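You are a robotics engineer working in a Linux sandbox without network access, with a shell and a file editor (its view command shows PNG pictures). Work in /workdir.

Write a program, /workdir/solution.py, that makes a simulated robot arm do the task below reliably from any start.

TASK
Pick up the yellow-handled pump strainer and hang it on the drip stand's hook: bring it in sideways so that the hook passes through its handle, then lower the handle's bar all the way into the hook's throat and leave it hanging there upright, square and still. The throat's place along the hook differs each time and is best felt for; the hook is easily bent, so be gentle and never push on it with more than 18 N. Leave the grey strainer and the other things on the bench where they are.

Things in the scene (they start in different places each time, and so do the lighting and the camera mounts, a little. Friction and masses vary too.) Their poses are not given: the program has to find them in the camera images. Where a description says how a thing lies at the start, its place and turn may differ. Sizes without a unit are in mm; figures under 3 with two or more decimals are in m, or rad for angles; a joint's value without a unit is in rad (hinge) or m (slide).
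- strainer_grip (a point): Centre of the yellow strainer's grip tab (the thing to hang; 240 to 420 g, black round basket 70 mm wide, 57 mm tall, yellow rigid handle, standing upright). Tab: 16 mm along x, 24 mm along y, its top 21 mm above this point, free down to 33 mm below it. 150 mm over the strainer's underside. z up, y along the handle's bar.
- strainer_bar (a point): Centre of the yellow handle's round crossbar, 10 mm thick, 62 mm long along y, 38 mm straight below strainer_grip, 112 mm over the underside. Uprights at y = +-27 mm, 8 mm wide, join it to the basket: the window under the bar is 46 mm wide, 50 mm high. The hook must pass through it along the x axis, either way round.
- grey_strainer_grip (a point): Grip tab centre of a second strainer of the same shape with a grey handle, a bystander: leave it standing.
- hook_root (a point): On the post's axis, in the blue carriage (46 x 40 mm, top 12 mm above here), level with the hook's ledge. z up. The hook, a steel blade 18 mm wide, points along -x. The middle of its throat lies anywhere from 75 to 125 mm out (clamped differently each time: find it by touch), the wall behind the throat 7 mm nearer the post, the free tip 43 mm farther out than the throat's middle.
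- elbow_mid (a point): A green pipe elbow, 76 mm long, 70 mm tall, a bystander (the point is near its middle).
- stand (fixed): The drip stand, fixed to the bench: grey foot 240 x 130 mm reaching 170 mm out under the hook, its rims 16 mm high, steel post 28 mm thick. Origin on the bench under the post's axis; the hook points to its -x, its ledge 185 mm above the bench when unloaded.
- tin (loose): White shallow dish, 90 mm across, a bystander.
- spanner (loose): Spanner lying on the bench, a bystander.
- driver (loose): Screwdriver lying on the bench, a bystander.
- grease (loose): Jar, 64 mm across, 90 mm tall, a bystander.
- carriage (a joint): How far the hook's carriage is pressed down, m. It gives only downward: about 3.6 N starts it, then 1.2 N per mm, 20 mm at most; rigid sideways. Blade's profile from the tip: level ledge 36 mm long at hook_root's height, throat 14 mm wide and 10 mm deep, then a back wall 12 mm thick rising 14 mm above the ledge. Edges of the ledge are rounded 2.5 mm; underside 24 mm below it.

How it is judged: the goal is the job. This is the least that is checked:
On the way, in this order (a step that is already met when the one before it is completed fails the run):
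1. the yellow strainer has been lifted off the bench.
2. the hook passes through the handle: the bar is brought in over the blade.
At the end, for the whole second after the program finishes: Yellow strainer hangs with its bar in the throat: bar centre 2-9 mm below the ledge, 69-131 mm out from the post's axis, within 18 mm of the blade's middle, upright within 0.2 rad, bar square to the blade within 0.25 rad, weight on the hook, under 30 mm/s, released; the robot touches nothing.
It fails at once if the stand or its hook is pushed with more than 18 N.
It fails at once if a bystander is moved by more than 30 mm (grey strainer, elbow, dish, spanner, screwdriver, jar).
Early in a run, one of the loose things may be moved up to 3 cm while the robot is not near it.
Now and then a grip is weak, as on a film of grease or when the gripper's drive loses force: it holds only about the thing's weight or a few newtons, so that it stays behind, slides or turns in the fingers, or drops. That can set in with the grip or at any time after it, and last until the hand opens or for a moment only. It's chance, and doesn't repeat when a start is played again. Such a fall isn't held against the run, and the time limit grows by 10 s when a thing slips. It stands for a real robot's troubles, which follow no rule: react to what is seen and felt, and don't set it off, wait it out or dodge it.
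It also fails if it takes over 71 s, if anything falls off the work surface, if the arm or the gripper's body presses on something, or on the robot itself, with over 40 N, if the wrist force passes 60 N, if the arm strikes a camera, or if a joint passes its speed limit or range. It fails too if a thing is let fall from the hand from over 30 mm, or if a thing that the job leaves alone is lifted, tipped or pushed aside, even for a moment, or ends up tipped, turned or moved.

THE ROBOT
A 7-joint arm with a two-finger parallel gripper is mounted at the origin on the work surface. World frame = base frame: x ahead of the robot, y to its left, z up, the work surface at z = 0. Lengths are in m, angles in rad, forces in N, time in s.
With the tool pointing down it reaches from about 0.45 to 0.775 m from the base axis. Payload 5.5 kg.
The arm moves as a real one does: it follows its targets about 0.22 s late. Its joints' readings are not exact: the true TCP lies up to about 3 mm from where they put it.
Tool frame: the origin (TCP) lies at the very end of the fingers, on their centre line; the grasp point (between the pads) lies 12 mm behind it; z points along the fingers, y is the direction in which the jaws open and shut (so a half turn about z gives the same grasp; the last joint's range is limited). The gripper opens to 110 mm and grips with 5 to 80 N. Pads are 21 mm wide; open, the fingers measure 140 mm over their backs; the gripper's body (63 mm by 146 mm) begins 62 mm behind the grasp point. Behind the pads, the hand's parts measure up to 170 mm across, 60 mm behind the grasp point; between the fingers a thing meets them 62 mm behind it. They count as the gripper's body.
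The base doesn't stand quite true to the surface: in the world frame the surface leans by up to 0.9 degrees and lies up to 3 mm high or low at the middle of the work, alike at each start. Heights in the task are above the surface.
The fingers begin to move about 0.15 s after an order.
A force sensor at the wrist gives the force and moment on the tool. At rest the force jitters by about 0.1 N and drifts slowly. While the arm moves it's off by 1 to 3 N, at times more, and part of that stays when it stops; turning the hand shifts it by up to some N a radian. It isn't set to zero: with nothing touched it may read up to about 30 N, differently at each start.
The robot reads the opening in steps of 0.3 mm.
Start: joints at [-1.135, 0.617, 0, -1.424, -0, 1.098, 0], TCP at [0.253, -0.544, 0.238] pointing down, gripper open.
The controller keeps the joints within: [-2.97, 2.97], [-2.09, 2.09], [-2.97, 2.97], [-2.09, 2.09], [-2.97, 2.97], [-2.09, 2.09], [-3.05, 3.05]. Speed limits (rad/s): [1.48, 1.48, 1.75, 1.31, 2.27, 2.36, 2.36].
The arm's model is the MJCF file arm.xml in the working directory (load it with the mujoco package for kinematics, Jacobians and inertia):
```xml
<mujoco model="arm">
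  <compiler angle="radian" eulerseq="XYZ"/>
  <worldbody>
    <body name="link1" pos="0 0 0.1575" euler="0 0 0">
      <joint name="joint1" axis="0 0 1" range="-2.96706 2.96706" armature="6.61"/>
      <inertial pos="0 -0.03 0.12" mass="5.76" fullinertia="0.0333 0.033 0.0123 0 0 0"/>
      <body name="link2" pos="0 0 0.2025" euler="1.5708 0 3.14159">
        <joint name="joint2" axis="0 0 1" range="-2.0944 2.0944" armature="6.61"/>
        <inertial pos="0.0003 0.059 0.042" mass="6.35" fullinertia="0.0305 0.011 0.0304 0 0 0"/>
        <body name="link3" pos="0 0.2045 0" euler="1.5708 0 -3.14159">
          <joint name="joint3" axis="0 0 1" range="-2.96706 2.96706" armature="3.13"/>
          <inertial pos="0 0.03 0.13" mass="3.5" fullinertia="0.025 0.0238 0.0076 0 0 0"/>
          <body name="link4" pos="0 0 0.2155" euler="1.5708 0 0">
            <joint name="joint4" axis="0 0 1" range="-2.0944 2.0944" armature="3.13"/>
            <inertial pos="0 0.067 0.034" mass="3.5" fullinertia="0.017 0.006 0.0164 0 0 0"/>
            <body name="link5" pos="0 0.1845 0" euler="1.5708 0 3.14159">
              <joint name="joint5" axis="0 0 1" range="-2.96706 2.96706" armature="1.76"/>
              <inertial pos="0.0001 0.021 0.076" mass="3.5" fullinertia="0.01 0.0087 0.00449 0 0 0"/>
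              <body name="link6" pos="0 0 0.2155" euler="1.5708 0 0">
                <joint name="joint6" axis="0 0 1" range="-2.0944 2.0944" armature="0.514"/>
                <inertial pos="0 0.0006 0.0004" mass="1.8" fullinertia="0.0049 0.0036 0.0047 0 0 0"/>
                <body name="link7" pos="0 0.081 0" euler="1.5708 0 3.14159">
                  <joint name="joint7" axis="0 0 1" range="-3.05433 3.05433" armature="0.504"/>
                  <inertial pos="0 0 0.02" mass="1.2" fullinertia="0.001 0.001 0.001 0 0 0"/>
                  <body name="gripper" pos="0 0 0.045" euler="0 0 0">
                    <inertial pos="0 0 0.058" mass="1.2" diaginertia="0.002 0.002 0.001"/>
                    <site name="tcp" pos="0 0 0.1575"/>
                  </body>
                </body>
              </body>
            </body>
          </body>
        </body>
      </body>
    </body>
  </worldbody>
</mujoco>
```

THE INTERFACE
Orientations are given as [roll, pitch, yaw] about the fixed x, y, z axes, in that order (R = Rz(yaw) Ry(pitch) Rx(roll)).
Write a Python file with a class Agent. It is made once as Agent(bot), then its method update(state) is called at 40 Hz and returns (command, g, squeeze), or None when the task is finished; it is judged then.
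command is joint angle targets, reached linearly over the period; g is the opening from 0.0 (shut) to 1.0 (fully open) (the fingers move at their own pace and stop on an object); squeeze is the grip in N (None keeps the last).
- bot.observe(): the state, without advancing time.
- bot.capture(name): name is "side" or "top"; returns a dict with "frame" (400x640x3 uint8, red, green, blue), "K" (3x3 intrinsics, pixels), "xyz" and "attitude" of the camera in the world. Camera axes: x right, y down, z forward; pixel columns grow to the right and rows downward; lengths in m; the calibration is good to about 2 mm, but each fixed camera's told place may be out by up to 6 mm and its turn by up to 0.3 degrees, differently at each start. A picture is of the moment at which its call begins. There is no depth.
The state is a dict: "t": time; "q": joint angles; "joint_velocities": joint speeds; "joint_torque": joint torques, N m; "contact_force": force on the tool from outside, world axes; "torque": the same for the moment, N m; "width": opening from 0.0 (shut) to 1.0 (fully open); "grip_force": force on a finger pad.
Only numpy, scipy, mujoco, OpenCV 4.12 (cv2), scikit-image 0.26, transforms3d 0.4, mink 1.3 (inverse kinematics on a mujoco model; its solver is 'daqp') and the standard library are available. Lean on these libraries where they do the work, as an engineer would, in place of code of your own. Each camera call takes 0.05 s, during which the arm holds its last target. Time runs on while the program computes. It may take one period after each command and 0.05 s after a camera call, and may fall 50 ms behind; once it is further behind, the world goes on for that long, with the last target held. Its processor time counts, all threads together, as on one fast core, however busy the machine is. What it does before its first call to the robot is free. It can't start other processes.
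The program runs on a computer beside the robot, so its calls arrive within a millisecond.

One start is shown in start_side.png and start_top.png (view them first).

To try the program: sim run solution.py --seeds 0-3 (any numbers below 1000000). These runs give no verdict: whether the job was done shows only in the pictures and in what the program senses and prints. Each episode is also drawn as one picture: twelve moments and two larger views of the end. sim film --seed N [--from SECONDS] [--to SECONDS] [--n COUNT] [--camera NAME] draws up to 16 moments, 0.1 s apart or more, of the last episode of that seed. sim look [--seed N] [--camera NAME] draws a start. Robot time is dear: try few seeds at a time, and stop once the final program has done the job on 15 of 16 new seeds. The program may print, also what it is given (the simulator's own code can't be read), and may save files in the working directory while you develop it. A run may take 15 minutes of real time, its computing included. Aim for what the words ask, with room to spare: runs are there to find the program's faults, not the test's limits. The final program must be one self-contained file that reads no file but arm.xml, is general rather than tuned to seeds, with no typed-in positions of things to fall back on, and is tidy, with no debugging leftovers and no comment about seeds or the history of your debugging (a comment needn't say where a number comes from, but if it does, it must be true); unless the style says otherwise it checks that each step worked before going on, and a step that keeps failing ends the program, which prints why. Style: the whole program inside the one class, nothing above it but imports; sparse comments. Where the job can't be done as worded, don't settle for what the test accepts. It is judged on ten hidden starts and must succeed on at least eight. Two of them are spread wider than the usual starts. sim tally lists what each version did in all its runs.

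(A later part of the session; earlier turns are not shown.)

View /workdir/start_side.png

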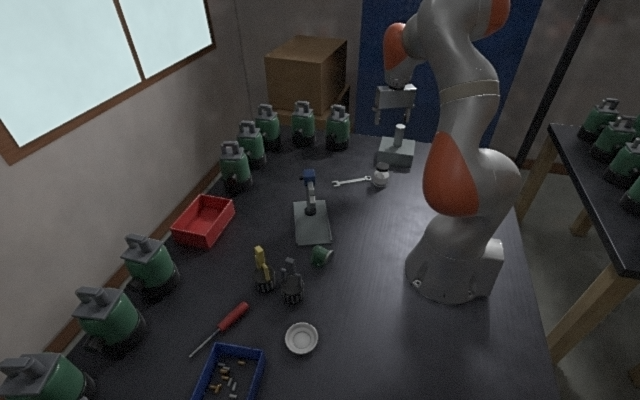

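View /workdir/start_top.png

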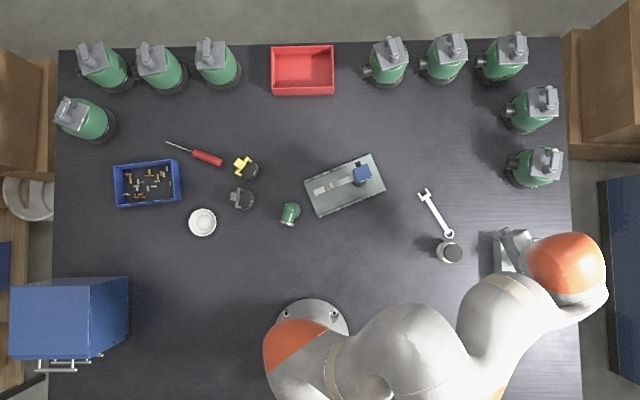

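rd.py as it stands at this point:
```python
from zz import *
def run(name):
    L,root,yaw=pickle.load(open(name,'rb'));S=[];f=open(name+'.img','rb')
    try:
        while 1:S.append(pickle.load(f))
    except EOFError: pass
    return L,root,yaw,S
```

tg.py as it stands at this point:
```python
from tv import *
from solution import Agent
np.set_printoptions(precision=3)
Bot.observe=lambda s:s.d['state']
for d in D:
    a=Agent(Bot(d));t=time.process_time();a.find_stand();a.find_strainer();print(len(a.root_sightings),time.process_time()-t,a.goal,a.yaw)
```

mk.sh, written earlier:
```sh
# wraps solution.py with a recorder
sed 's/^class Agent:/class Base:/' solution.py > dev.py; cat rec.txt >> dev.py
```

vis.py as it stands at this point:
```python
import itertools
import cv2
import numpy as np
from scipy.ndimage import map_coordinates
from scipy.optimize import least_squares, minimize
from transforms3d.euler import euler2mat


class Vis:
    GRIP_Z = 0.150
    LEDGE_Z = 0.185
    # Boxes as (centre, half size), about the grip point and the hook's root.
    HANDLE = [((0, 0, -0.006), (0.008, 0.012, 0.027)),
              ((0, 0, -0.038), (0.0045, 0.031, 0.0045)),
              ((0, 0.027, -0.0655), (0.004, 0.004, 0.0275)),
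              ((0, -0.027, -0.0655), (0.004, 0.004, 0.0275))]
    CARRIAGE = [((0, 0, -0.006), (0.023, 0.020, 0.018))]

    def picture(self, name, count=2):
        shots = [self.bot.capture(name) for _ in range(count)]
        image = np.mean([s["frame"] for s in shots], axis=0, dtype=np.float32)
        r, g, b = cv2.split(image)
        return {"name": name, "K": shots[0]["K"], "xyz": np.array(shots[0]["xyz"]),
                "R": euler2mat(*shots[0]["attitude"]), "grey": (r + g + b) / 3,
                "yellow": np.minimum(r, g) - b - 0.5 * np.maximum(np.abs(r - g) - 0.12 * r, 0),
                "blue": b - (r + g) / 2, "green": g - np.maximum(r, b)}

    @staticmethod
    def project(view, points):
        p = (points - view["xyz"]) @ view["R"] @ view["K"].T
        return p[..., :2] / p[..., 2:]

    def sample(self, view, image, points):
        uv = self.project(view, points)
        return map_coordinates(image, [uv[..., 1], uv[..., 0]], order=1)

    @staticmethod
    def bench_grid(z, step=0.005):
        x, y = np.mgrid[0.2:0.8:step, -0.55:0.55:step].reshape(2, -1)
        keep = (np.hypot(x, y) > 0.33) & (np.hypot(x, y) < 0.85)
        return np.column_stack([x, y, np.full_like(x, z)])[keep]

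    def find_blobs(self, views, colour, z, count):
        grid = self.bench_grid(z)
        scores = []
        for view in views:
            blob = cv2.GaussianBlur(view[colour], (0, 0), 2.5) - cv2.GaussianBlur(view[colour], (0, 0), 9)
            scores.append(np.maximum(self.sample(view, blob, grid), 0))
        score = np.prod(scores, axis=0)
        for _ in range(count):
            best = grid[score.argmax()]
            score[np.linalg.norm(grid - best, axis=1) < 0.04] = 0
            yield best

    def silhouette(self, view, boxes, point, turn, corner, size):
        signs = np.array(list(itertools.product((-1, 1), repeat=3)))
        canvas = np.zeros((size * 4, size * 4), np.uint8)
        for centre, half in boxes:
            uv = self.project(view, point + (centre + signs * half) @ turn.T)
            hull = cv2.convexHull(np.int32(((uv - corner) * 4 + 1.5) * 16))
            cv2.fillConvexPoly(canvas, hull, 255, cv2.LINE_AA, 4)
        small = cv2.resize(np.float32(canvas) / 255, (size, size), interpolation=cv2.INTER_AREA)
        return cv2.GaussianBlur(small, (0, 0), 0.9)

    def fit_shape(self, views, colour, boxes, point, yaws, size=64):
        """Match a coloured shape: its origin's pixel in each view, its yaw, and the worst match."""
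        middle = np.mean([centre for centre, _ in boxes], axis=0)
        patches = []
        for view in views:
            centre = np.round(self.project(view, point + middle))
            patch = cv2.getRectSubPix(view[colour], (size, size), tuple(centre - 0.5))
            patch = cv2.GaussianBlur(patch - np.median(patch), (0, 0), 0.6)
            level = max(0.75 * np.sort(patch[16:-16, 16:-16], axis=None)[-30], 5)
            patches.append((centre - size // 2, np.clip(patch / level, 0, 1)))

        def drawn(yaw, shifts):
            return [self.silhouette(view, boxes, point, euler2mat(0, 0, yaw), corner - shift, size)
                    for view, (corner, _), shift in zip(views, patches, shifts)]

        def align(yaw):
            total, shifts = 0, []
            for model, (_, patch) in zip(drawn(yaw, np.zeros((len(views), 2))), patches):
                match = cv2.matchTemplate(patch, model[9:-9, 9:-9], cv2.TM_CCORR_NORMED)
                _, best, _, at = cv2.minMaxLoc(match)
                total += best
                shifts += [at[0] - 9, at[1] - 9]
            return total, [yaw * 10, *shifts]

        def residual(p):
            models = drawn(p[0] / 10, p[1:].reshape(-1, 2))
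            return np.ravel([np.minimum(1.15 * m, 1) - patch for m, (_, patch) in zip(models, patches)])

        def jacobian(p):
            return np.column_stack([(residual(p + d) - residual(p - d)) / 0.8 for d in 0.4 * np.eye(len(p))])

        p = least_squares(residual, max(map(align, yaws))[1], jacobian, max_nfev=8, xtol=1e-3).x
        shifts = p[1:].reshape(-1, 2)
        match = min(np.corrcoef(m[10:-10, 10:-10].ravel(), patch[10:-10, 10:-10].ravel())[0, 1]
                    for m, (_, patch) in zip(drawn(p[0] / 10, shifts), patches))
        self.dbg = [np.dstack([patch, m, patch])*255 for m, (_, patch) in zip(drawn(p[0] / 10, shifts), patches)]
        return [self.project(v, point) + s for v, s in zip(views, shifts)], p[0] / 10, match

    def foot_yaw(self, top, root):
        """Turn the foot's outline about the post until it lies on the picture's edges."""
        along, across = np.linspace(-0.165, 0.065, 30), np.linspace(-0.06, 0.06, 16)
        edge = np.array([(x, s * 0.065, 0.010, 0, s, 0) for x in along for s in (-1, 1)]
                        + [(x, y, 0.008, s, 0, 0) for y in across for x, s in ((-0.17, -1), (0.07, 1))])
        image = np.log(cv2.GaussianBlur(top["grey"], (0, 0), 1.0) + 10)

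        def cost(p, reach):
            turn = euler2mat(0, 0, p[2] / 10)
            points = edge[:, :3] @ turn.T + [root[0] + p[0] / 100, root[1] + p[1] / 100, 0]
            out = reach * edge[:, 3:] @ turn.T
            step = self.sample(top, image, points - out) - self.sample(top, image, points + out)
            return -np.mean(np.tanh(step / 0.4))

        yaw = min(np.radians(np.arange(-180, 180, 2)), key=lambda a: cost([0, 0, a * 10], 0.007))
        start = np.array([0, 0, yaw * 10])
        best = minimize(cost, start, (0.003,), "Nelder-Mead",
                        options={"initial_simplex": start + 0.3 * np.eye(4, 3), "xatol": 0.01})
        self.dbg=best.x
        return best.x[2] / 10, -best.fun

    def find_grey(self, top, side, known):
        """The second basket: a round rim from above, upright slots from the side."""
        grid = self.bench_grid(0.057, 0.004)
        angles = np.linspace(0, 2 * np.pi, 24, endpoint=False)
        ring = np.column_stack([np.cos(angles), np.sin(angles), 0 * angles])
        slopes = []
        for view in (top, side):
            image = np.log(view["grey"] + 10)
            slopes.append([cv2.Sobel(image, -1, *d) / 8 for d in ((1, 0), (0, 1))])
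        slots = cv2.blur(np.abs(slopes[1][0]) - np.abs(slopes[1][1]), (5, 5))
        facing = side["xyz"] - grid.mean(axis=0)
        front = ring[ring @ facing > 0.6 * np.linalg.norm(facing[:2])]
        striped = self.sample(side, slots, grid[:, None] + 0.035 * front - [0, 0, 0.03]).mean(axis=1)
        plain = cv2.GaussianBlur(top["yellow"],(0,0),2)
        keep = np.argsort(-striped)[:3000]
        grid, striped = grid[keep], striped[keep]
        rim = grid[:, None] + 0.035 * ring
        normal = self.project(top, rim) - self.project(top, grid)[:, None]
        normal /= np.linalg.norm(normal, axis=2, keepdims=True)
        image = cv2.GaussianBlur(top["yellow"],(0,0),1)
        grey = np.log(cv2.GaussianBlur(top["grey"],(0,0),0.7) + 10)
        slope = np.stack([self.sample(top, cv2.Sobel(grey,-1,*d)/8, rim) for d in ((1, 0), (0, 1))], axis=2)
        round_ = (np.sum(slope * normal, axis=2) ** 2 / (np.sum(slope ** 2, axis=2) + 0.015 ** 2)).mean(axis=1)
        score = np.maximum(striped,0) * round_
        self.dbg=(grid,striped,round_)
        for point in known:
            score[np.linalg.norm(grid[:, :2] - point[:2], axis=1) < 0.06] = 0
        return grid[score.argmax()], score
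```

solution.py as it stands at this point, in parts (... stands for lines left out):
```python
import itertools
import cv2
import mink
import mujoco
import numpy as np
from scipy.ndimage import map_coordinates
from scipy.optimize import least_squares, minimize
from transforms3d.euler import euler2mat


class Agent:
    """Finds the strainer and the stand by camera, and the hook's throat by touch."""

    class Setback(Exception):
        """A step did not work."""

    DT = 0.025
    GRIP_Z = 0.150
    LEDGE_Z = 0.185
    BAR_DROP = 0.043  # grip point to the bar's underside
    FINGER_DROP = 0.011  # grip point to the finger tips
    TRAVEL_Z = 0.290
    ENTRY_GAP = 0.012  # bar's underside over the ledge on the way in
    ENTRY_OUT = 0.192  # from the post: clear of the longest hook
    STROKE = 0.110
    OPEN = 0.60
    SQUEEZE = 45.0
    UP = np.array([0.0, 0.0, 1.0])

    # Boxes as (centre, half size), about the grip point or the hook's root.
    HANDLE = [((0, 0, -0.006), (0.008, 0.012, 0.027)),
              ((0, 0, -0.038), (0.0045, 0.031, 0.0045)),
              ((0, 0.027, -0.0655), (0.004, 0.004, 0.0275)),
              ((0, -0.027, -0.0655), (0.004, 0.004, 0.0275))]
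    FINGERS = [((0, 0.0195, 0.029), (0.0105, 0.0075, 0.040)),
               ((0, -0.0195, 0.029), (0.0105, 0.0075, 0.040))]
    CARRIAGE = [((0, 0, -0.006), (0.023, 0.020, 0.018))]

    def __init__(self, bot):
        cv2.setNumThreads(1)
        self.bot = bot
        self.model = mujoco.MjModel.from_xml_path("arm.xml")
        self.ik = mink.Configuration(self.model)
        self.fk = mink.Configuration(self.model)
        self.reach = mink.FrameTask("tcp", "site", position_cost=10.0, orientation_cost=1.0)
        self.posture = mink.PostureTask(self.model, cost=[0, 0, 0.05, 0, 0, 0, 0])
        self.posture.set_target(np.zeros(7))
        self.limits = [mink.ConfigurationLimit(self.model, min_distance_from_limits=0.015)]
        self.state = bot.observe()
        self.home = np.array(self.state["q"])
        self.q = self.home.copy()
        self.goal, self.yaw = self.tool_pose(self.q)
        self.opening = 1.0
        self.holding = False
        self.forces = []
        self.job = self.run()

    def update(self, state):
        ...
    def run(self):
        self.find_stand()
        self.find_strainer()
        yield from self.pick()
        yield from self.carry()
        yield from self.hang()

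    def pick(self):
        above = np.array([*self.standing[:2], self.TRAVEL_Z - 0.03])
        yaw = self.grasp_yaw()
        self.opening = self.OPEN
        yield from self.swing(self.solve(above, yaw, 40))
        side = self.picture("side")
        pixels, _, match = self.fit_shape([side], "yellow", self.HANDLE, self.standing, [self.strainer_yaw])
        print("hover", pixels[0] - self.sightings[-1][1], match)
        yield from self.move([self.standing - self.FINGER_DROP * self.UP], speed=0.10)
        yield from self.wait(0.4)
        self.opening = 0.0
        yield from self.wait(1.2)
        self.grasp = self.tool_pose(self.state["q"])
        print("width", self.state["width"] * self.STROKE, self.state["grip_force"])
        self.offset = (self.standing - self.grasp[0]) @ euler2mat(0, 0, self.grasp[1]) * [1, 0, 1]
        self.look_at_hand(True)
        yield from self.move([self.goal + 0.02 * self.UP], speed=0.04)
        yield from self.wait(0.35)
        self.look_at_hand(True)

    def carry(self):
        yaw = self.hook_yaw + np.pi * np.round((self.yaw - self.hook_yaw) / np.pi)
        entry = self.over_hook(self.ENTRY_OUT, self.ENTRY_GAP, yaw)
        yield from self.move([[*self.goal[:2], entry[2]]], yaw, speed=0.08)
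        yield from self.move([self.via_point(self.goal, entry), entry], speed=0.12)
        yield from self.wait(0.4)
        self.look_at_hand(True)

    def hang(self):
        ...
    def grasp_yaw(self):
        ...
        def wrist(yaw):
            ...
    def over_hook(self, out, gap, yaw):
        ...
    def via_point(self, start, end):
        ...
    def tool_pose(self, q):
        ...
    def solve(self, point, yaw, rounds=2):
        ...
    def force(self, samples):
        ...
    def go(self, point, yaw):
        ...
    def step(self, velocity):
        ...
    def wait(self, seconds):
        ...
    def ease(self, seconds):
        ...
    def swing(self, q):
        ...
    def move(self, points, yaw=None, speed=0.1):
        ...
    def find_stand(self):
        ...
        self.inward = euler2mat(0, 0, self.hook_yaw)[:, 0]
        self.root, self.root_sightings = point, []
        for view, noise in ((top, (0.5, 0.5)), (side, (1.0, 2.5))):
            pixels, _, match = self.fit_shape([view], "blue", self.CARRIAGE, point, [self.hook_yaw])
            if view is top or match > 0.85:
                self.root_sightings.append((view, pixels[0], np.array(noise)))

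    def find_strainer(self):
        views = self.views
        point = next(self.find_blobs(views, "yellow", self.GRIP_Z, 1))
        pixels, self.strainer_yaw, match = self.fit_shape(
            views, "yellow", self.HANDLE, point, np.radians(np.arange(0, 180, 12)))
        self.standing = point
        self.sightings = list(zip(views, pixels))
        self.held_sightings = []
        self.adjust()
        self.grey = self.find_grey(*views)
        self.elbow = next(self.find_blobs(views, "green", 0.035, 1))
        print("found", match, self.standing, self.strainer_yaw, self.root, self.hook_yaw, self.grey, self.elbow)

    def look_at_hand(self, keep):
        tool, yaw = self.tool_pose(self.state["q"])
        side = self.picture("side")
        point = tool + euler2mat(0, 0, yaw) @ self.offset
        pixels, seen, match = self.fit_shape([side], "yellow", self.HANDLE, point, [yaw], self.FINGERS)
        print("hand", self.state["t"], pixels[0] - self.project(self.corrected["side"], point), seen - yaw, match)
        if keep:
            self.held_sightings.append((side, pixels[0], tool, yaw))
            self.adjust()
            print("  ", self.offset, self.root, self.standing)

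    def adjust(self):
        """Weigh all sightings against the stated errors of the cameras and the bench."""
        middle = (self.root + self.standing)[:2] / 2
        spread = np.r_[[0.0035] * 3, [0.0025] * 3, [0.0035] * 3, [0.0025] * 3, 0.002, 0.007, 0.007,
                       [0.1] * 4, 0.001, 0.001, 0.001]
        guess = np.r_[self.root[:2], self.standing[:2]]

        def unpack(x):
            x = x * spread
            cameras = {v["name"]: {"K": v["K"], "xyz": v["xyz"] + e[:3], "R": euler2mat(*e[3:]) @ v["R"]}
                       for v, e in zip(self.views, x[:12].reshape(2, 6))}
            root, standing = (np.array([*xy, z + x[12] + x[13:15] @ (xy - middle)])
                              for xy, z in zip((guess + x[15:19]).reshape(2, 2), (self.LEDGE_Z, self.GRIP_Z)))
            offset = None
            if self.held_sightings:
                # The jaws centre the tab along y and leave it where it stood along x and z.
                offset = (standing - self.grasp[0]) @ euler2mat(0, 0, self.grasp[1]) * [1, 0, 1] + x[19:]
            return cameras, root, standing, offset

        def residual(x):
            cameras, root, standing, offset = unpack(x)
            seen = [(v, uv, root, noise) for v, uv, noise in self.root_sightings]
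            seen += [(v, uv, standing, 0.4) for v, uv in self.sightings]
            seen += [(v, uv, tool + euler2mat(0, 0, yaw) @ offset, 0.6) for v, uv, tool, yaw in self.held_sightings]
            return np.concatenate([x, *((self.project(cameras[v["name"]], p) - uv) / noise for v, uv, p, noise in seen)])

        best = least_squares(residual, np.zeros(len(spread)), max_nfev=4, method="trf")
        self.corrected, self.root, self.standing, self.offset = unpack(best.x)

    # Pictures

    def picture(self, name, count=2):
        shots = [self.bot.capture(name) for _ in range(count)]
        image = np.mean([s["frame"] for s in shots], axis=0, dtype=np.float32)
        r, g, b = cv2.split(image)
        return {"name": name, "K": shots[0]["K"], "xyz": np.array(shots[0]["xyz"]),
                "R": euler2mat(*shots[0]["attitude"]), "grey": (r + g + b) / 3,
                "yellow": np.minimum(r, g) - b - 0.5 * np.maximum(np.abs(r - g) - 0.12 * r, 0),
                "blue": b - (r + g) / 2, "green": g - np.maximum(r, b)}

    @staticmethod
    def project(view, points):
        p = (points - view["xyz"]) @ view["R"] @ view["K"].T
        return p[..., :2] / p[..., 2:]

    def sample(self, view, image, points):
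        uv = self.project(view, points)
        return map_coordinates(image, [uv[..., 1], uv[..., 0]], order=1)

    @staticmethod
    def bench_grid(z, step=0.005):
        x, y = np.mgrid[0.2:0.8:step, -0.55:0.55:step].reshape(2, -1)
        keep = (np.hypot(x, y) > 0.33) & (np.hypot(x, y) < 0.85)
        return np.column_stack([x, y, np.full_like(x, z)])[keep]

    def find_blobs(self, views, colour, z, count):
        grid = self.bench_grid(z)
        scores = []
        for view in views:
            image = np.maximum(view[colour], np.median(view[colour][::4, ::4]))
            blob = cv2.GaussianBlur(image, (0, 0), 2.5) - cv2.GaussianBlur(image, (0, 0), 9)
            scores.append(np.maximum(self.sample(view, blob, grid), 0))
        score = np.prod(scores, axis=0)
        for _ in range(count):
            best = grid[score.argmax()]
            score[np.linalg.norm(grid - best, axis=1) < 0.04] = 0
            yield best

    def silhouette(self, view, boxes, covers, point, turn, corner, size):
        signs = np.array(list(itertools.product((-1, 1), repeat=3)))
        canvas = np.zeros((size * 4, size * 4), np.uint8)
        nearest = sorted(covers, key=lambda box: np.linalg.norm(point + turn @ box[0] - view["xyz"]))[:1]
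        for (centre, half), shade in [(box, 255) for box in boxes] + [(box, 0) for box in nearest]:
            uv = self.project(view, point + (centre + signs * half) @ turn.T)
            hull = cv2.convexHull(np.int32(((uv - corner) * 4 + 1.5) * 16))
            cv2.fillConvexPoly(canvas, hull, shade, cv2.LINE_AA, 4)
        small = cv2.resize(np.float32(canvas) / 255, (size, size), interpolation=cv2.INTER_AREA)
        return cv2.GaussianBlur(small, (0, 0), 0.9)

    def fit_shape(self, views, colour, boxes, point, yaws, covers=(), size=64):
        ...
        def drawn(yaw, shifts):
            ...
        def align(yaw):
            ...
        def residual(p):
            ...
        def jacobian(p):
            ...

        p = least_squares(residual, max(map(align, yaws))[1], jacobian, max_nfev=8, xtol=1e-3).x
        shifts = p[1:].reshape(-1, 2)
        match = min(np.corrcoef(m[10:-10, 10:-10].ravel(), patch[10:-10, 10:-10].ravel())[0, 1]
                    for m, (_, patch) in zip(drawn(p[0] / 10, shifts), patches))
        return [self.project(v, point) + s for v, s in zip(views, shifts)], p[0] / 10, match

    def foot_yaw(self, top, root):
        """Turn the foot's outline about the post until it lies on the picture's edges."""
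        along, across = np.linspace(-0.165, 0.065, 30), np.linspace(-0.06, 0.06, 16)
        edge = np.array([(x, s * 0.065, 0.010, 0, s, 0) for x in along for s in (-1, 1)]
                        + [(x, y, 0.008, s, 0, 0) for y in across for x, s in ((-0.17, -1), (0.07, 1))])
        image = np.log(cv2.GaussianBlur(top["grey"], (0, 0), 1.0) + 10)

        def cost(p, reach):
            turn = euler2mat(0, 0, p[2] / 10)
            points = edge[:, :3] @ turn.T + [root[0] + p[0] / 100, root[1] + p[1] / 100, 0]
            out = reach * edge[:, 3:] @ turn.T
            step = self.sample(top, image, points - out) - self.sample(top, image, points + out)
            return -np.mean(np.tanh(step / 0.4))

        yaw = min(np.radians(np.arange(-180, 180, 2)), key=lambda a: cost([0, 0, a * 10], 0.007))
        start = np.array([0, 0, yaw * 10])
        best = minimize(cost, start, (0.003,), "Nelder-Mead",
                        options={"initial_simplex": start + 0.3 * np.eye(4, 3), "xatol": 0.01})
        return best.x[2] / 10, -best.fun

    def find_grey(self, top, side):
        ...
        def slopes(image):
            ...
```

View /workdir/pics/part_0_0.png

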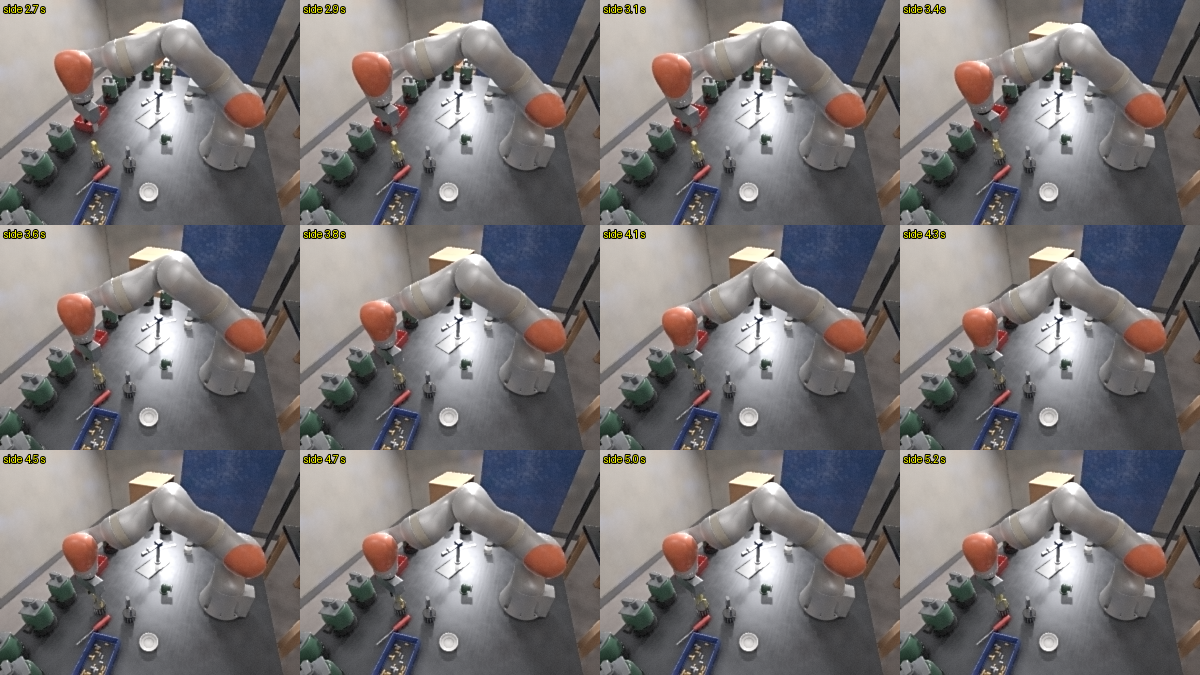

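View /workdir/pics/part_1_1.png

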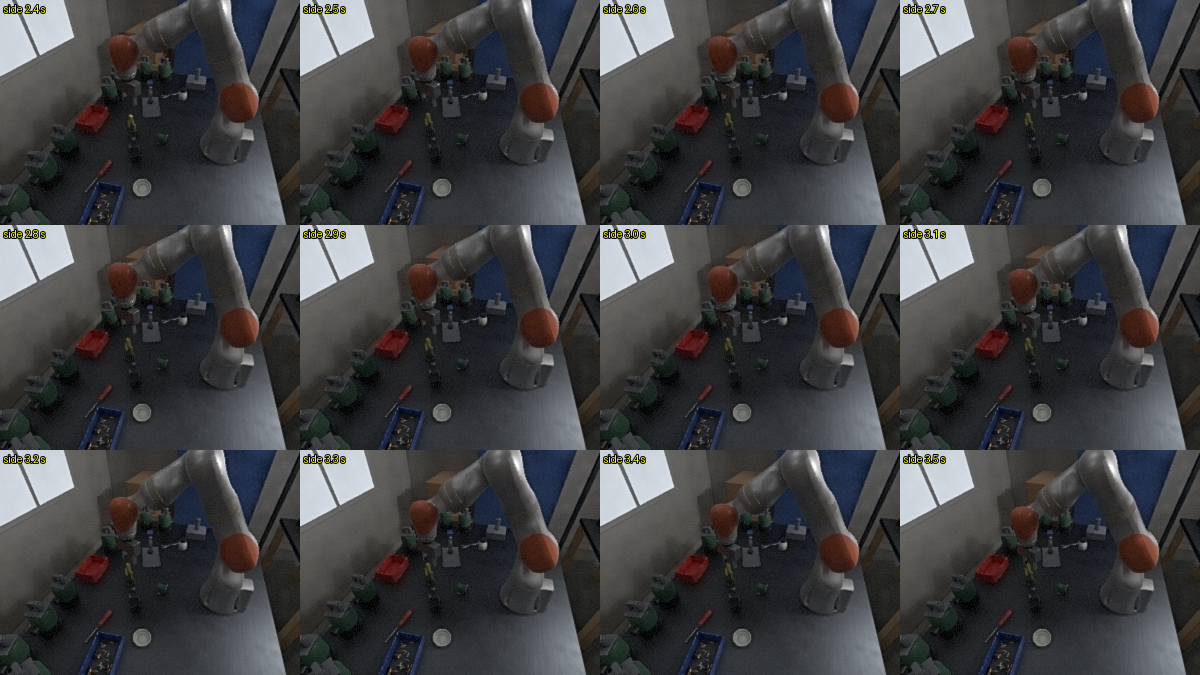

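```bash
cd /workdir; cat > watch.txt <<'E'

np.set_printoptions(precision=2, suppress=True, linewidth=200)
class Agent(Base):
    def run(s):
        s.find_stand(); s.find_strainer(); first=s.views[0]
        p0=[uv for _,uv in s.sightings]
        while s.state['t']<6:
            V=[s.picture('top',1),s.picture('side',1)]
            px,yaw,m=s.fit_shape(V,'yellow',s.HANDLE,s.standing,[s.strainer_yaw])
            d=cv2.GaussianBlur(np.abs(V[0]['grey']-first['grey']),(0,0),2)
            print(round(s.state['t'],2),np.ravel(px)-np.ravel(p0),round(yaw,2),round(m,2),d.max().round(),np.unravel_index(d.argmax(),d.shape))
            yield from s.wait(.3)
E
sed 's/^class Agent:/class Base:/' solution.py > w.py; cat watch.txt >> w.py; sim run w.py --seeds 0-1
```

```text
seed 0: ran (7.62 s, 0.12 s of it while the program computed)
  peaks (forces smoothed over 0.04 s; joint_speed as a share of its limit): {'wrist_N': 0.03, 'joint_speed': 0.0}
  printed:
    found 0.9570434035180233 [0.63 0.3  0.15] 1.2224085191473373 [ 0.45 -0.22  0.18] -1.9684805884773162 [0.45 0.27 0.06] [0.33 0.03 0.04]
    0.0 [-0.02  0.01 -0.01 -0.02] 1.22 0.96 5.0 (np.int64(81), np.int64(115))
    0.72 [-0.04 -0.03 -0.05 -0.03] 1.22 0.96 6.0 (np.int64(214), np.int64(591))
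    1.12 [-0.03  0.02 -0.02  0.  ] 1.22 0.96 6.0 (np.int64(81), np.int64(118))
    1.52 [-0.03 -0.02 -0.04 -0.03] 1.22 0.96 5.0 (np.int64(76), np.int64(469))
    1.92 [-0.04 -0.03 -0.05 -0.03] 1.22 0.96 6.0 (np.int64(78), np.int64(115))
    2.32 [-0.02  0.01 -0.02 -0.  ] 1.22 0.96 5.0 (np.int64(75), np.int64(117))
    2.72 [-0.03  0.01 -0.02 -0.02] 1.22 0.96 5.0 (np.int64(83), np.int64(116))
    3.12 [-0.02  0.01 -0.01 -0.02] 1.22 0.96 6.0 (np.int64(75), np.int64(469))
    3.52 [-0.04 -0.02 -0.05 -0.02] 1.22 0.96 5.0 (np.int64(77), np.int64(469))
    3.92 [-0.05 -0.03 -0.05 -0.03] 1.22 0.96 6.0 (np.int64(73), np.int64(116))
    4.32 [-0.01  0.   -0.01 -0.  ] 1.22 0.96 5.0 (np.int64(78), np.int64(115))
    4.72 [-0.02  0.01 -0.01 -0.01] 1.22 0.96 6.0 (np.int64(74), np.int64(117))
    5.12 [-0.03  0.01 -0.01 -0.01] 1.22 0.96 5.0 (np.int64(364), np.int64(601))
    5.52 [-0.01  0.02  0.   -0.  ] 1.22 0.96 6.0 (np.int64(80), np.int64(121))
    5.92 [-0.02  0.01  0.    0.01] 1.22 0.96 6.0 (np.int64(79), np.int64(115))
seed 1: ran (7.65 s, 0.15 s of it while the program computed)
  peaks (forces smoothed over 0.04 s; joint_speed as a share of its limit): {'wrist_N': 0.03, 'joint_speed': 0.0}
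  printed:
    found 0.9229911288125368 [0.54 0.06 0.15] 1.1569263650413035 [ 0.53 -0.3   0.19] -1.2137103707267471 [0.46 0.21 0.06] [0.35 0.06 0.04]
    0.0 [-0.04 -0.06  0.02 -0.01] 1.15 0.92 4.0 (np.int64(137), np.int64(516))
    0.75 [-0.04 -0.06  0.02  0.04] 1.15 0.92 4.0 (np.int64(75), np.int64(471))
    1.15 [-0.02 -0.03  0.01  0.  ] 1.15 0.92 5.0 (np.int64(168), np.int64(639))
    1.55 [-0.03 -0.06  0.02  0.01] 1.15 0.92 5.0 (np.int64(168), np.int64(639))
    1.95 [-0.03 -0.05  0.01  0.01] 1.15 0.92 4.0 (np.int64(167), np.int64(639))
    2.35 [-0.04 -0.06  0.02  0.  ] 1.15 0.92 4.0 (np.int64(169), np.int64(639))
    2.75 [-0.04 -0.05 -0.02  0.01] 1.15 0.92 4.0 (np.int64(83), np.int64(469))
    3.15 [-0.02 -0.01  0.01 -0.02] 1.15 0.92 4.0 (np.int64(166), np.int64(639))
    3.55 [-0.02 -0.02  0.   -0.03] 1.15 0.92 4.0 (np.int64(168), np.int64(639))
    3.95 [-0.01 -0.02  0.04 -0.03] 1.15 0.92 4.0 (np.int64(136), np.int64(514))
    4.35 [-0.02 -0.03  0.02  0.05] 1.15 0.92 4.0 (np.int64(220), np.int64(281))
    4.75 [-0.01 -0.02  0.   -0.07] 1.15 0.92 4.0 (np.int64(168), np.int64(639))
    5.15 [-0.02 -0.02 -0.02 -0.03] 1.15 0.92 4.0 (np.int64(168), np.int64(639))
    5.55 [-0.03 -0.08  0.02  0.02] 1.15 0.92 4.0 (np.int64(80), np.int64(467))
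    5.95 [-0.04 -0.05  0.02  0.01] 1.15 0.92 5.0 (np.int64(169), np.int64(639))
seed 0 drawn, picture: /workdir/pics/film_20_0.png
seed 1 drawn, picture: /workdir/pics/film_20_1.png
2 run
```

```bash
cd /workdir; cat > watch.txt <<'E'
    def run(s):
        s.find_stand(); s.find_strainer()
        p0=s.sightings[1][1]
        s.opening=s.OPEN
        yield from s.swing(s.solve(np.r_[s.standing[:2],.26],s.grasp_yaw(),40))
        for z in (.26,.26,.26,.23,.2,.185,.185):
            px,yaw,m=s.fit_shape([s.picture('side',1)],'yellow',s.HANDLE,s.standing,[s.strainer_yaw])
            print(round(s.state['t'],2),px[0]-p0,round(yaw,2),round(m,2))
            yield from s.move([np.r_[s.standing[:2],z]])
        s.picture('top',1)
E
sh mk.sh; cat dev.py watch.txt > w.py; sim run w.py --seeds 0-1 | tee out.txt
python - <<'E'
from rd import *
import re
A=[]
for n in re.findall(r'data/r_\d+.pkl',open('out.txt').read()):
  L,root,yaw,S=run(n)
  for t,nm,c in [S[k] for k in (2,4,6,9,10)]:
    p=L[np.argmin(abs(L[:,0]-t)),1:4];u=proj(c,L[-1,1:4])[0].round()
    im=crop(255*(c['frame']/255)**.7,u,40,5);cv2.circle(im,np.int32((proj(c,p)[0]-u)*5+197),4,(255,0,0),-1);cv2.putText(im,'%s %.1f'%(nm,t),(5,20),0,.6,(255,0,0));A.append(im)
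sheet(A,5,'t.png')
E
```

View /workdir/t.png

```text
seed 0: ran (6.34 s, 0.12 s of it while the program computed)
  peaks (forces smoothed over 0.04 s; joint_speed as a share of its limit): {'wrist_N': 2.17, 'joint_speed': 0.69}
  printed:
    data/r_1799223758458944463.pkl
    found 0.9570434035180233 [0.6332 0.298  0.1492] 1.2224085191473373 [ 0.453  -0.2216  0.185 ] -1.9684805884773162 [0.452 0.274 0.057] [0.33  0.025 0.035]
    2.72 [0.0201 0.0043] 1.22 0.96
    3.04 [0.0402 0.0085] 1.22 0.96
    3.37 [ 2.4482 -4.7504] 1.22 0.96
    3.69 [ 2.4502 -4.7618] 1.22 0.96
    4.02 [ 2.463  -4.7164] 1.22 0.96
    4.34 [ 2.7373 -3.4311] 1.24 0.95
    4.67 [ 2.754  -2.3105] 1.25 0.86
seed 1: ran (6.04 s, 0.14 s of it while the program computed)
  peaks (forces smoothed over 0.04 s; joint_speed as a share of its limit): {'wrist_N': 1.81, 'joint_speed': 0.66}
  printed:
    data/r_1799223758456066928.pkl
    found 0.9229911288125368 [0.5391 0.06   0.1507] 1.1569263650413035 [ 0.5301 -0.2996  0.1854] -1.2137103707267471 [0.456 0.21  0.057] [0.355 0.06  0.035]
    2.42 [0.3655 0.0944] 1.16 0.95
    2.74 [-4.8469 -3.0932] 1.17 0.95
    3.07 [-4.8493 -3.0839] 1.17 0.95
    3.39 [-4.8403 -3.0603] 1.16 0.95
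    3.72 [-4.8574 -3.0987] 1.17 0.95
    4.04 [-4.8706 -3.0852] 1.17 0.95
    4.37 [-4.8485 -3.0181] 1.16 0.94
seed 0 drawn, picture: /workdir/pics/film_22_0.png
seed 1 drawn, picture: /workdir/pics/film_22_1.png
2 run
```

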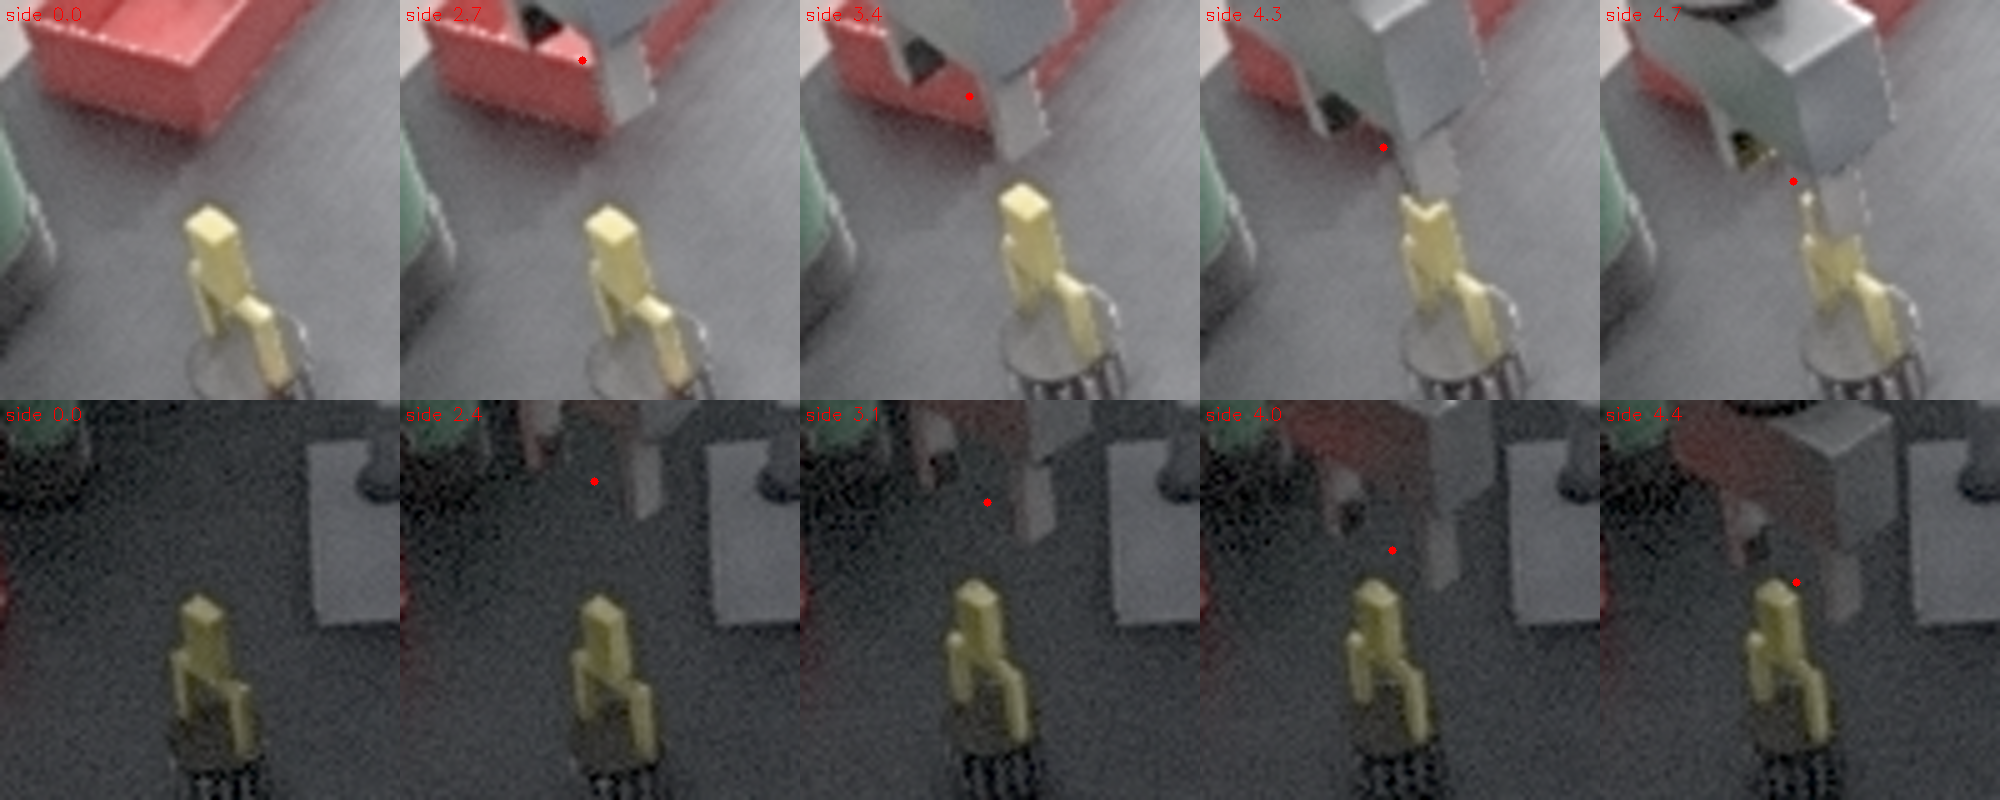

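```bash
cd /workdir; python - <<'E'
s=open('solution.py').read()
def between(a,b,new):
    global s
    i=s.index(a);j=s.index(b,i) if b else len(s);s=s[:i]+new+s[j:]
between("    FINGERS = [","    CARRIAGE","")
s=s.replace("        self.holding = False\n","        self.corrected = {}\n")
between("    def pick(self):","    def carry",'''    def pick(self):
        self.opening = self.OPEN
        yield from self.swing(self.solve(np.array([*self.standing[:2], self.TRAVEL_Z]), self.grasp_yaw(), 40))
        for _ in range(4):
            yield from self.move([self.standing + 0.043 * self.UP], self.grasp_yaw(), speed=0.12)
            yield from self.wait(0.3)
            if self.track_strainer() < 0.003:
                break
        yield from self.move([self.standing - self.FINGER_DROP * self.UP], speed=0.05)
        yield from self.wait(0.2)
        for share in self.ease(0.8):
            self.opening = self.OPEN * (1 - share)
            yield
        yield from self.wait(0.4)
        self.grasp = self.tool_pose(self.state["q"])
        print("width", self.state["t"], self.state["width"] * self.STROKE, self.state["grip_force"])
        self.offset = (self.standing - self.grasp[0]) @ euler2mat(0, 0, self.grasp[1]) * [1, 0, 1]
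        self.look_at_hand(True)
        yield from self.move([self.goal + 0.02 * self.UP], speed=0.04)
        yield from self.wait(0.35)
        self.look_at_hand(True)

''')
between("    def find_strainer(self):","    # Pictures",'''    def find_strainer(self):
        views = self.views
        point = next(self.find_blobs(views, "yellow", self.GRIP_Z, 1))
        pixels, self.strainer_yaw, match = self.fit_shape(
            views, "yellow", self.HANDLE, point, np.radians(np.arange(0, 180, 12)))
        self.standing = point
        self.spots = [(point, list(zip(views, pixels)))]
        self.held_sightings = []
        self.adjust()
        self.grey = self.find_grey(*views)
        self.elbow = next(self.find_blobs(views, "green", 0.035, 1))
        print("found", match, self.standing, self.strainer_yaw, self.root, self.hook_yaw, self.grey, self.elbow)

    def track_strainer(self):
        """Look again from the side, and return how far the strainer has moved."""
        side, before = self.picture("side"), self.standing
        pixels, yaw, match = self.fit_shape([side], "yellow", self.HANDLE, before, [self.strainer_yaw])
        print("track", self.state["t"], pixels[0] - self.project(self.corrected["side"], before), yaw - self.strainer_yaw, match)
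        if np.linalg.norm(pixels[0] - self.project(self.corrected["side"], before)) > 0.8:
            self.spots.append((before, [(side, pixels[0])]))
            self.strainer_yaw = yaw
            self.adjust()
        return np.linalg.norm(self.standing - before)

    def look_at_hand(self, keep):
        tool, yaw = self.tool_pose(self.state["q"])
        side = self.picture("side")
        point = tool + euler2mat(0, 0, yaw) @ self.offset
        pixels, seen, match = self.fit_shape([side], "yellow", self.HANDLE, point, [yaw])
        print("hand", self.state["t"], pixels[0] - self.project(self.corrected["side"], point), seen - yaw, match)
        if keep:
            self.held_sightings.append((side, pixels[0], tool, yaw))
            self.adjust()
            print("  ", self.offset, self.root, self.standing)

    def adjust(self):
        """Weigh all sightings against the likely errors of the cameras and the bench."""
        guess = np.array([self.root] + [point for point, _ in self.spots])[:, :2]
        heights = np.array([self.LEDGE_Z] + [self.GRIP_Z] * len(self.spots))
        spread = np.r_[np.tile([0.0035] * 3 + [0.0025] * 3, 2), 0.002, 0.007, 0.007, [0.001] * 3, [0.2] * guess.size]

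        def unpack(x):
            mounts, bench, play, moves = np.split(x * spread, [12, 15, 18])
            cameras = {v["name"]: {"K": v["K"], "xyz": v["xyz"] + e[:3], "R": euler2mat(*e[3:]) @ v["R"]}
                       for v, e in zip(self.views, mounts.reshape(2, 6))}
            xy = guess + moves.reshape(-1, 2)
            points = np.column_stack([xy, heights + bench[0] + (xy - guess[:2].mean(axis=0)) @ bench[1:]])
            offset = None
            if self.held_sightings:
                # The jaws centre the tab along y and leave it where it stood along x and z.
                offset = (points[-1] - self.grasp[0]) @ euler2mat(0, 0, self.grasp[1]) * [1, 0, 1] + play
            return cameras, points, offset

        def residual(x):
            cameras, points, offset = unpack(x)
            seen = [(v, uv, points[0], noise) for v, uv, noise in self.root_sightings]
            seen += [(v, uv, p, 0.4) for p, (_, sightings) in zip(points[1:], self.spots) for v, uv in sightings]
            seen += [(v, uv, tool + euler2mat(0, 0, yaw) @ offset, 0.6) for v, uv, tool, yaw in self.held_sightings]
            return np.concatenate([x, *((self.project(cameras[v["name"]], p) - uv) / noise for v, uv, p, noise in seen)])

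        best = least_squares(residual, np.zeros(len(spread)), method="lm", xtol=1e-3)
        self.corrected, points, self.offset = unpack(best.x)
        self.root, self.standing = points[0], points[-1]

''')
between("    def picture(self","    @staticmethod\n    def project",'''    def picture(self, name, count=2):
        shots = [self.bot.capture(name) for _ in range(count)]
        r, g, b = cv2.split(np.mean([s["frame"] for s in shots], axis=0, dtype=np.float32))
        view = {"name": name, "K": np.array(shots[0]["K"]), "xyz": np.array(shots[0]["xyz"]),
                "R": euler2mat(*shots[0]["attitude"]), "grey": (r + g + b) / 3,
                "yellow": np.minimum(r, g) - b - 0.5 * np.maximum(np.abs(r - g) - 0.12 * r, 0),
                "blue": b - (r + g) / 2, "green": g - np.maximum(r, b)}
        view["clear"] = self.clear_of_hand(self.corrected.get(name, view), r.shape)
        return view

    def clear_of_hand(self, camera, shape):
        """Mask of the pixels that neither the gripper's body nor its nearer finger can hide."""
        tool, yaw = self.tool_pose(self.state["q"])
        turn = euler2mat(0, 0, yaw)
        near = np.sign((camera["xyz"] - tool) @ turn[:, 1]) * (self.state["width"] * self.STROKE / 2 + 0.0075)
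        mask = np.ones(shape, np.uint8)
        for centre, half in (((0, near, 0.037), (0.0105, 0.0075, 0.037)), ((0, 0, 0.115), (0.032, 0.073, 0.041))):
            uv = self.project(camera, tool + self.corners(centre, np.add(half, 0.004)) @ turn.T)
            cv2.fillConvexPoly(mask, cv2.convexHull(np.int32(np.round(uv))), 0)
        return mask

    @staticmethod
    def corners(centre, half):
        return centre + np.array(list(itertools.product((-1, 1), repeat=3))) * half

''')
between("    def silhouette","    def foot_yaw",'''    def silhouette(self, view, boxes, point, turn, corner, size):
        canvas = np.zeros((size * 4, size * 4), np.uint8)
        for box in boxes:
            uv = self.project(view, point + self.corners(*box) @ turn.T)
            cv2.fillConvexPoly(canvas, cv2.convexHull(np.int32(((uv - corner) * 4 + 1.5) * 16)), 255, cv2.LINE_AA, 4)
        small = cv2.resize(np.float32(canvas) / 255, (size, size), interpolation=cv2.INTER_AREA)
        return np.minimum(1.15 * cv2.GaussianBlur(small, (0, 0), 0.9), 1)

    def fit_shape(self, views, colour, boxes, point, yaws, size=88, slack=18):
        """Match a coloured shape: its origin's pixel in each view, its yaw, and the worst match."""
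        middle = np.mean([centre for centre, _ in boxes], axis=0)
        corners, patches, masks = [], [], []
        for view in views:
            centre = np.round(self.project(view, point + middle))
            patch, mask = (cv2.getRectSubPix(view[key], (size, size), tuple(centre - 0.5)) for key in (colour, "clear"))
            patch = cv2.GaussianBlur(patch - np.median(patch), (0, 0), 0.6) * mask
            level = max(0.75 * np.sort(patch[22:-22, 22:-22], axis=None)[-30], 5)
            corners.append(centre - size // 2)
            patches.append(np.clip(patch / level, 0, 1))
            masks.append(mask)

        def drawn(yaw, shifts):
            return np.array([self.silhouette(view, boxes, point, euler2mat(0, 0, yaw), corner - shift, size)
                             for view, corner, shift in zip(views, corners, shifts)])

        def align(yaw):
            total, shifts = 0, []
            for model, patch, mask in zip(drawn(yaw, np.zeros((len(views), 2))), patches, masks):
                model = model[slack:-slack, slack:-slack]
                gain = (2 * cv2.matchTemplate(patch, model, cv2.TM_CCORR)
                        - cv2.matchTemplate(np.float32(mask), model ** 2, cv2.TM_CCORR))
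                _, best, _, at = cv2.minMaxLoc(gain)
                total += best
                shifts += [at[0] - slack, at[1] - slack]
            return total, [yaw * 10, *shifts]

        def residual(p):
            return np.ravel(drawn(p[0] / 10, p[1:].reshape(-1, 2)) * masks - patches)

        def jacobian(p):
            return np.column_stack([(residual(p + d) - residual(p - d)) / 0.8 for d in 0.4 * np.eye(len(p))])

        p = least_squares(residual, max(map(align, yaws))[1], jacobian, max_nfev=8, xtol=1e-3).x
        yaw, shifts = p[0] / 10, p[1:].reshape(-1, 2)
        matches = []
        for model, patch in zip(drawn(yaw, shifts) * masks, patches):
            near = cv2.dilate(model, np.ones((11, 11))) > 0.5
            matches.append(2 * np.sum(model * patch) / (np.sum(model ** 2) + np.sum(patch[near] ** 2) + 1))
        return [self.project(view, point) + shift for view, shift in zip(views, shifts)], yaw, min(matches)

''')
s=s.replace("TRAVEL_Z = 0.290","TRAVEL_Z = 0.270")
open('solution.py','w').write(s)
E
OMP_NUM_THREADS=1 python tg.py | cut -c1-110 | paste - -; sh mk.sh; sim run dev.py --seeds 0-1 | tee out.txt
```

```text
found 0.9257776 [0.539 0.06  0.151] 1.1511791518184018 [ 0.53  -0.3    0.185] -1.2134773560602057 [0.456 0.21 	2 0.45488235300000013 [ 0.253 -0.544  0.238] 2.0065952659114714
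found 0.95841783 [0.633 0.298 0.149] 1.2238195066347073 [ 0.453 -0.221  0.185] -1.9675575532416854 [0.452 0.27	1 0.3965106410000001 [ 0.253 -0.544  0.238] 2.0065938632858273
found 0.94053435 [0.574 0.136 0.15 ] 1.2402240720060713 [ 0.596 -0.146  0.185] -1.9214610950654145 [0.448 0.16	2 0.4595162559999999 [ 0.253 -0.544  0.238] 2.0065879395363795
found 0.9257138 [0.494 0.192 0.15 ] 0.4001590312080284 [ 0.398 -0.244  0.185] -1.509232401875043 [0.388 0.242 	2 0.38047400499999995 [ 0.253 -0.544  0.238] 2.006587953396525
found 0.9491177 [0.517 0.27  0.149] 1.2196906240520327 [ 0.6   -0.347  0.185] -1.749848883069225 [0.632 0.238 	2 0.36595779900000025 [ 0.253 -0.544  0.238] 2.006593635788943
found 0.92170167 [0.584 0.266 0.149] 1.718789183975184 [ 0.422 -0.344  0.185] -1.9049834127234817 [0.492 0.222	2 0.5029423230000001 [ 0.253 -0.544  0.238] 2.006592465683511
found 0.91759664 [0.641 0.195 0.15 ] 1.9105099970833617 [ 0.482 -0.338  0.185] -1.8004059284114384 [0.448 0.25	1 0.46521997699999984 [ 0.253 -0.544  0.238] 2.006593667958211
found 0.9394107 [0.459 0.234 0.149] 0.2736254755777234 [ 0.514 -0.176  0.185] -1.6746464220890176 [0.628 0.178	2 0.49492525500000006 [ 0.253 -0.544  0.238] 2.0065920492967018
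found 0.929044 [0.441 0.205 0.15 ] 1.2010847560658449 [ 0.541 -0.283  0.185] -1.3456240449866688 [0.616 0.154 	1 0.3929806970000005 [ 0.253 -0.544  0.238] 2.006593447974514
found 0.9512365 [0.511 0.267 0.149] 1.6189754440126638 [ 0.464 -0.302  0.185] -1.3540635246670862 [0.536 0.158	2 0.36237103699999995 [ 0.253 -0.544  0.238] 2.0065928484535345
found 0.9289969 [0.363 0.323 0.15 ] 0.5077297743453719 [ 0.41  -0.263  0.185] -1.9500906299119876 [0.592 0.222	2 0.5100079810000002 [ 0.253 -0.544  0.238] 2.0065932351646154
found 0.9422885 [0.539 0.282 0.149] 1.0456278516445463 [ 0.609 -0.363  0.185] -1.860719772468982 [ 0.276 -0.40	2 0.37241839200000015 [ 0.253 -0.544  0.238] 2.006591689292815
found 0.90008706 [0.543 0.158 0.15 ] 2.6929384264032725 [ 0.533 -0.23   0.185] -1.838554679954417 [0.444 0.166	2 0.3589833020000004 [ 0.253 -0.544  0.238] 2.006592797189006
found 0.9070377 [0.548 0.272 0.15 ] 2.4097935355563824 [ 0.572 -0.211  0.185] -1.767944011499485 [0.44  0.282 	2 0.40776136800000007 [ 0.253 -0.544  0.238] 2.0065920116579417
found 0.9325856 [0.543 0.123 0.151] 1.8092337613498721 [ 0.658 -0.204  0.185] -1.2867575107192792 [0.568 0.23 	2 0.4052292480000004 [ 0.253 -0.544  0.238] 2.0065907301182317
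found 0.94954437 [0.469 0.094 0.15 ] -0.007772926301709722 [ 0.484 -0.181  0.185] -1.9421050100392925 [0.58  0	2 0.5578280979999999 [ 0.253 -0.544  0.238] 2.0065924804487096
seed 0: ran (27.25 s, 0.07 s of it while the program computed)
  peaks (forces smoothed over 0.04 s; joint_speed as a share of its limit): {'wrist_N': 8.59, 'joint_speed': 0.69}
  printed:
    data/r_1799223830768902565.pkl
    found 0.95848775 [0.6332 0.298  0.1492] 1.2247064888080883 [ 0.453  -0.2216  0.185 ] -1.9684805884773162 [0.452 0.274 0.057] [0.33  0.025 0.035]
    track 3.6 [ 2.7375 -3.7015] 0.013932827784801205 0.9378222
    track 4.275 [-0.1989 -0.5287] -0.001574413658034457 0.95752084
    width 6.85 0.02366443438914027 44.467461705207825
    hand 6.85 [0.6347 1.1316] 0.037072789808242135 0.89672333
       [-0.0002 -0.0002  0.0103] [ 0.4551 -0.2229  0.1849] [0.6361 0.2832 0.1487]
    hand 7.775 [-0.1196  0.2876] 0.040502316347865275 0.9104187
       [-0.0004 -0.0002  0.0102] [ 0.4552 -0.2229  0.1849] [0.6362 0.2833 0.1486]
    hand 12.025 [-1.2877 -0.5229] 0.006954292888529778 0.9213687
       [-0.0007 -0.0001  0.01  ] [ 0.4544 -0.2226  0.1849] [0.6353 0.2837 0.1484]
    touch 16.075 0.146 -0.002132818496769301 [-0.3235  0.132   5.4879]
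    drop 18.1 0.016200000000001668
    wall 19.575 0.018150000000001994
    seat 22.85 -0.01211718150322963 [-0.9918 -0.4499 10.7399]
seed 1: ran (32.24 s, 0.17 s of it while the program computed)
  peaks (forces smoothed over 0.04 s; joint_speed as a share of its limit): {'wrist_N': 15.01, 'joint_speed': 0.66}
  printed:
    data/r_1799223830769443170.pkl
    found 0.9256178 [0.5391 0.06   0.1507] 1.1569263650413035 [ 0.5301 -0.2996  0.1853] -1.2137103707267471 [0.456 0.21  0.057] [0.355 0.06  0.035]
    track 3.3667 [-4.8542 -3.0876] 0.008946180790647018 0.95366055
    track 4.0417 [-0.1524  0.1628] 0.01911617861974646 0.95223683
    width 6.6167 0.02366443438914027 44.16594208389142
    hand 6.6167 [0.9663 1.956 ] 0.06019674982439316 0.86119664
       [0.0002 0.0003 0.0098] [ 0.5338 -0.3023  0.185 ] [0.5645 0.0481 0.15  ]
    hand 7.5417 [-0.0069  1.0304] 0.06180063423914084 0.87654823
       [0.0008 0.0004 0.0094] [ 0.5345 -0.3029  0.185 ] [0.5654 0.0481 0.1498]
    hand 10.5417 [-1.6424 -0.3477] 0.11513241480600334 0.9399951
       [-0.0036  0.0002  0.0091] [ 0.5322 -0.3057  0.1849] [0.5632 0.0444 0.1496]
    touch 19.0167 0.124 -0.0018983158995006522 [-0.2344  0.0289  5.6688]
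    drop 22.9667 0.031599999999998074
    wall 24.5917 0.03384999999999837
    seat 27.8667 -0.012101684100498278 [-2.061   1.2559 17.5052]
seed 0 drawn, picture: /workdir/pics/film_24_0.png
seed 1 drawn, picture: /workdir/pics/film_24_1.png
2 run
```

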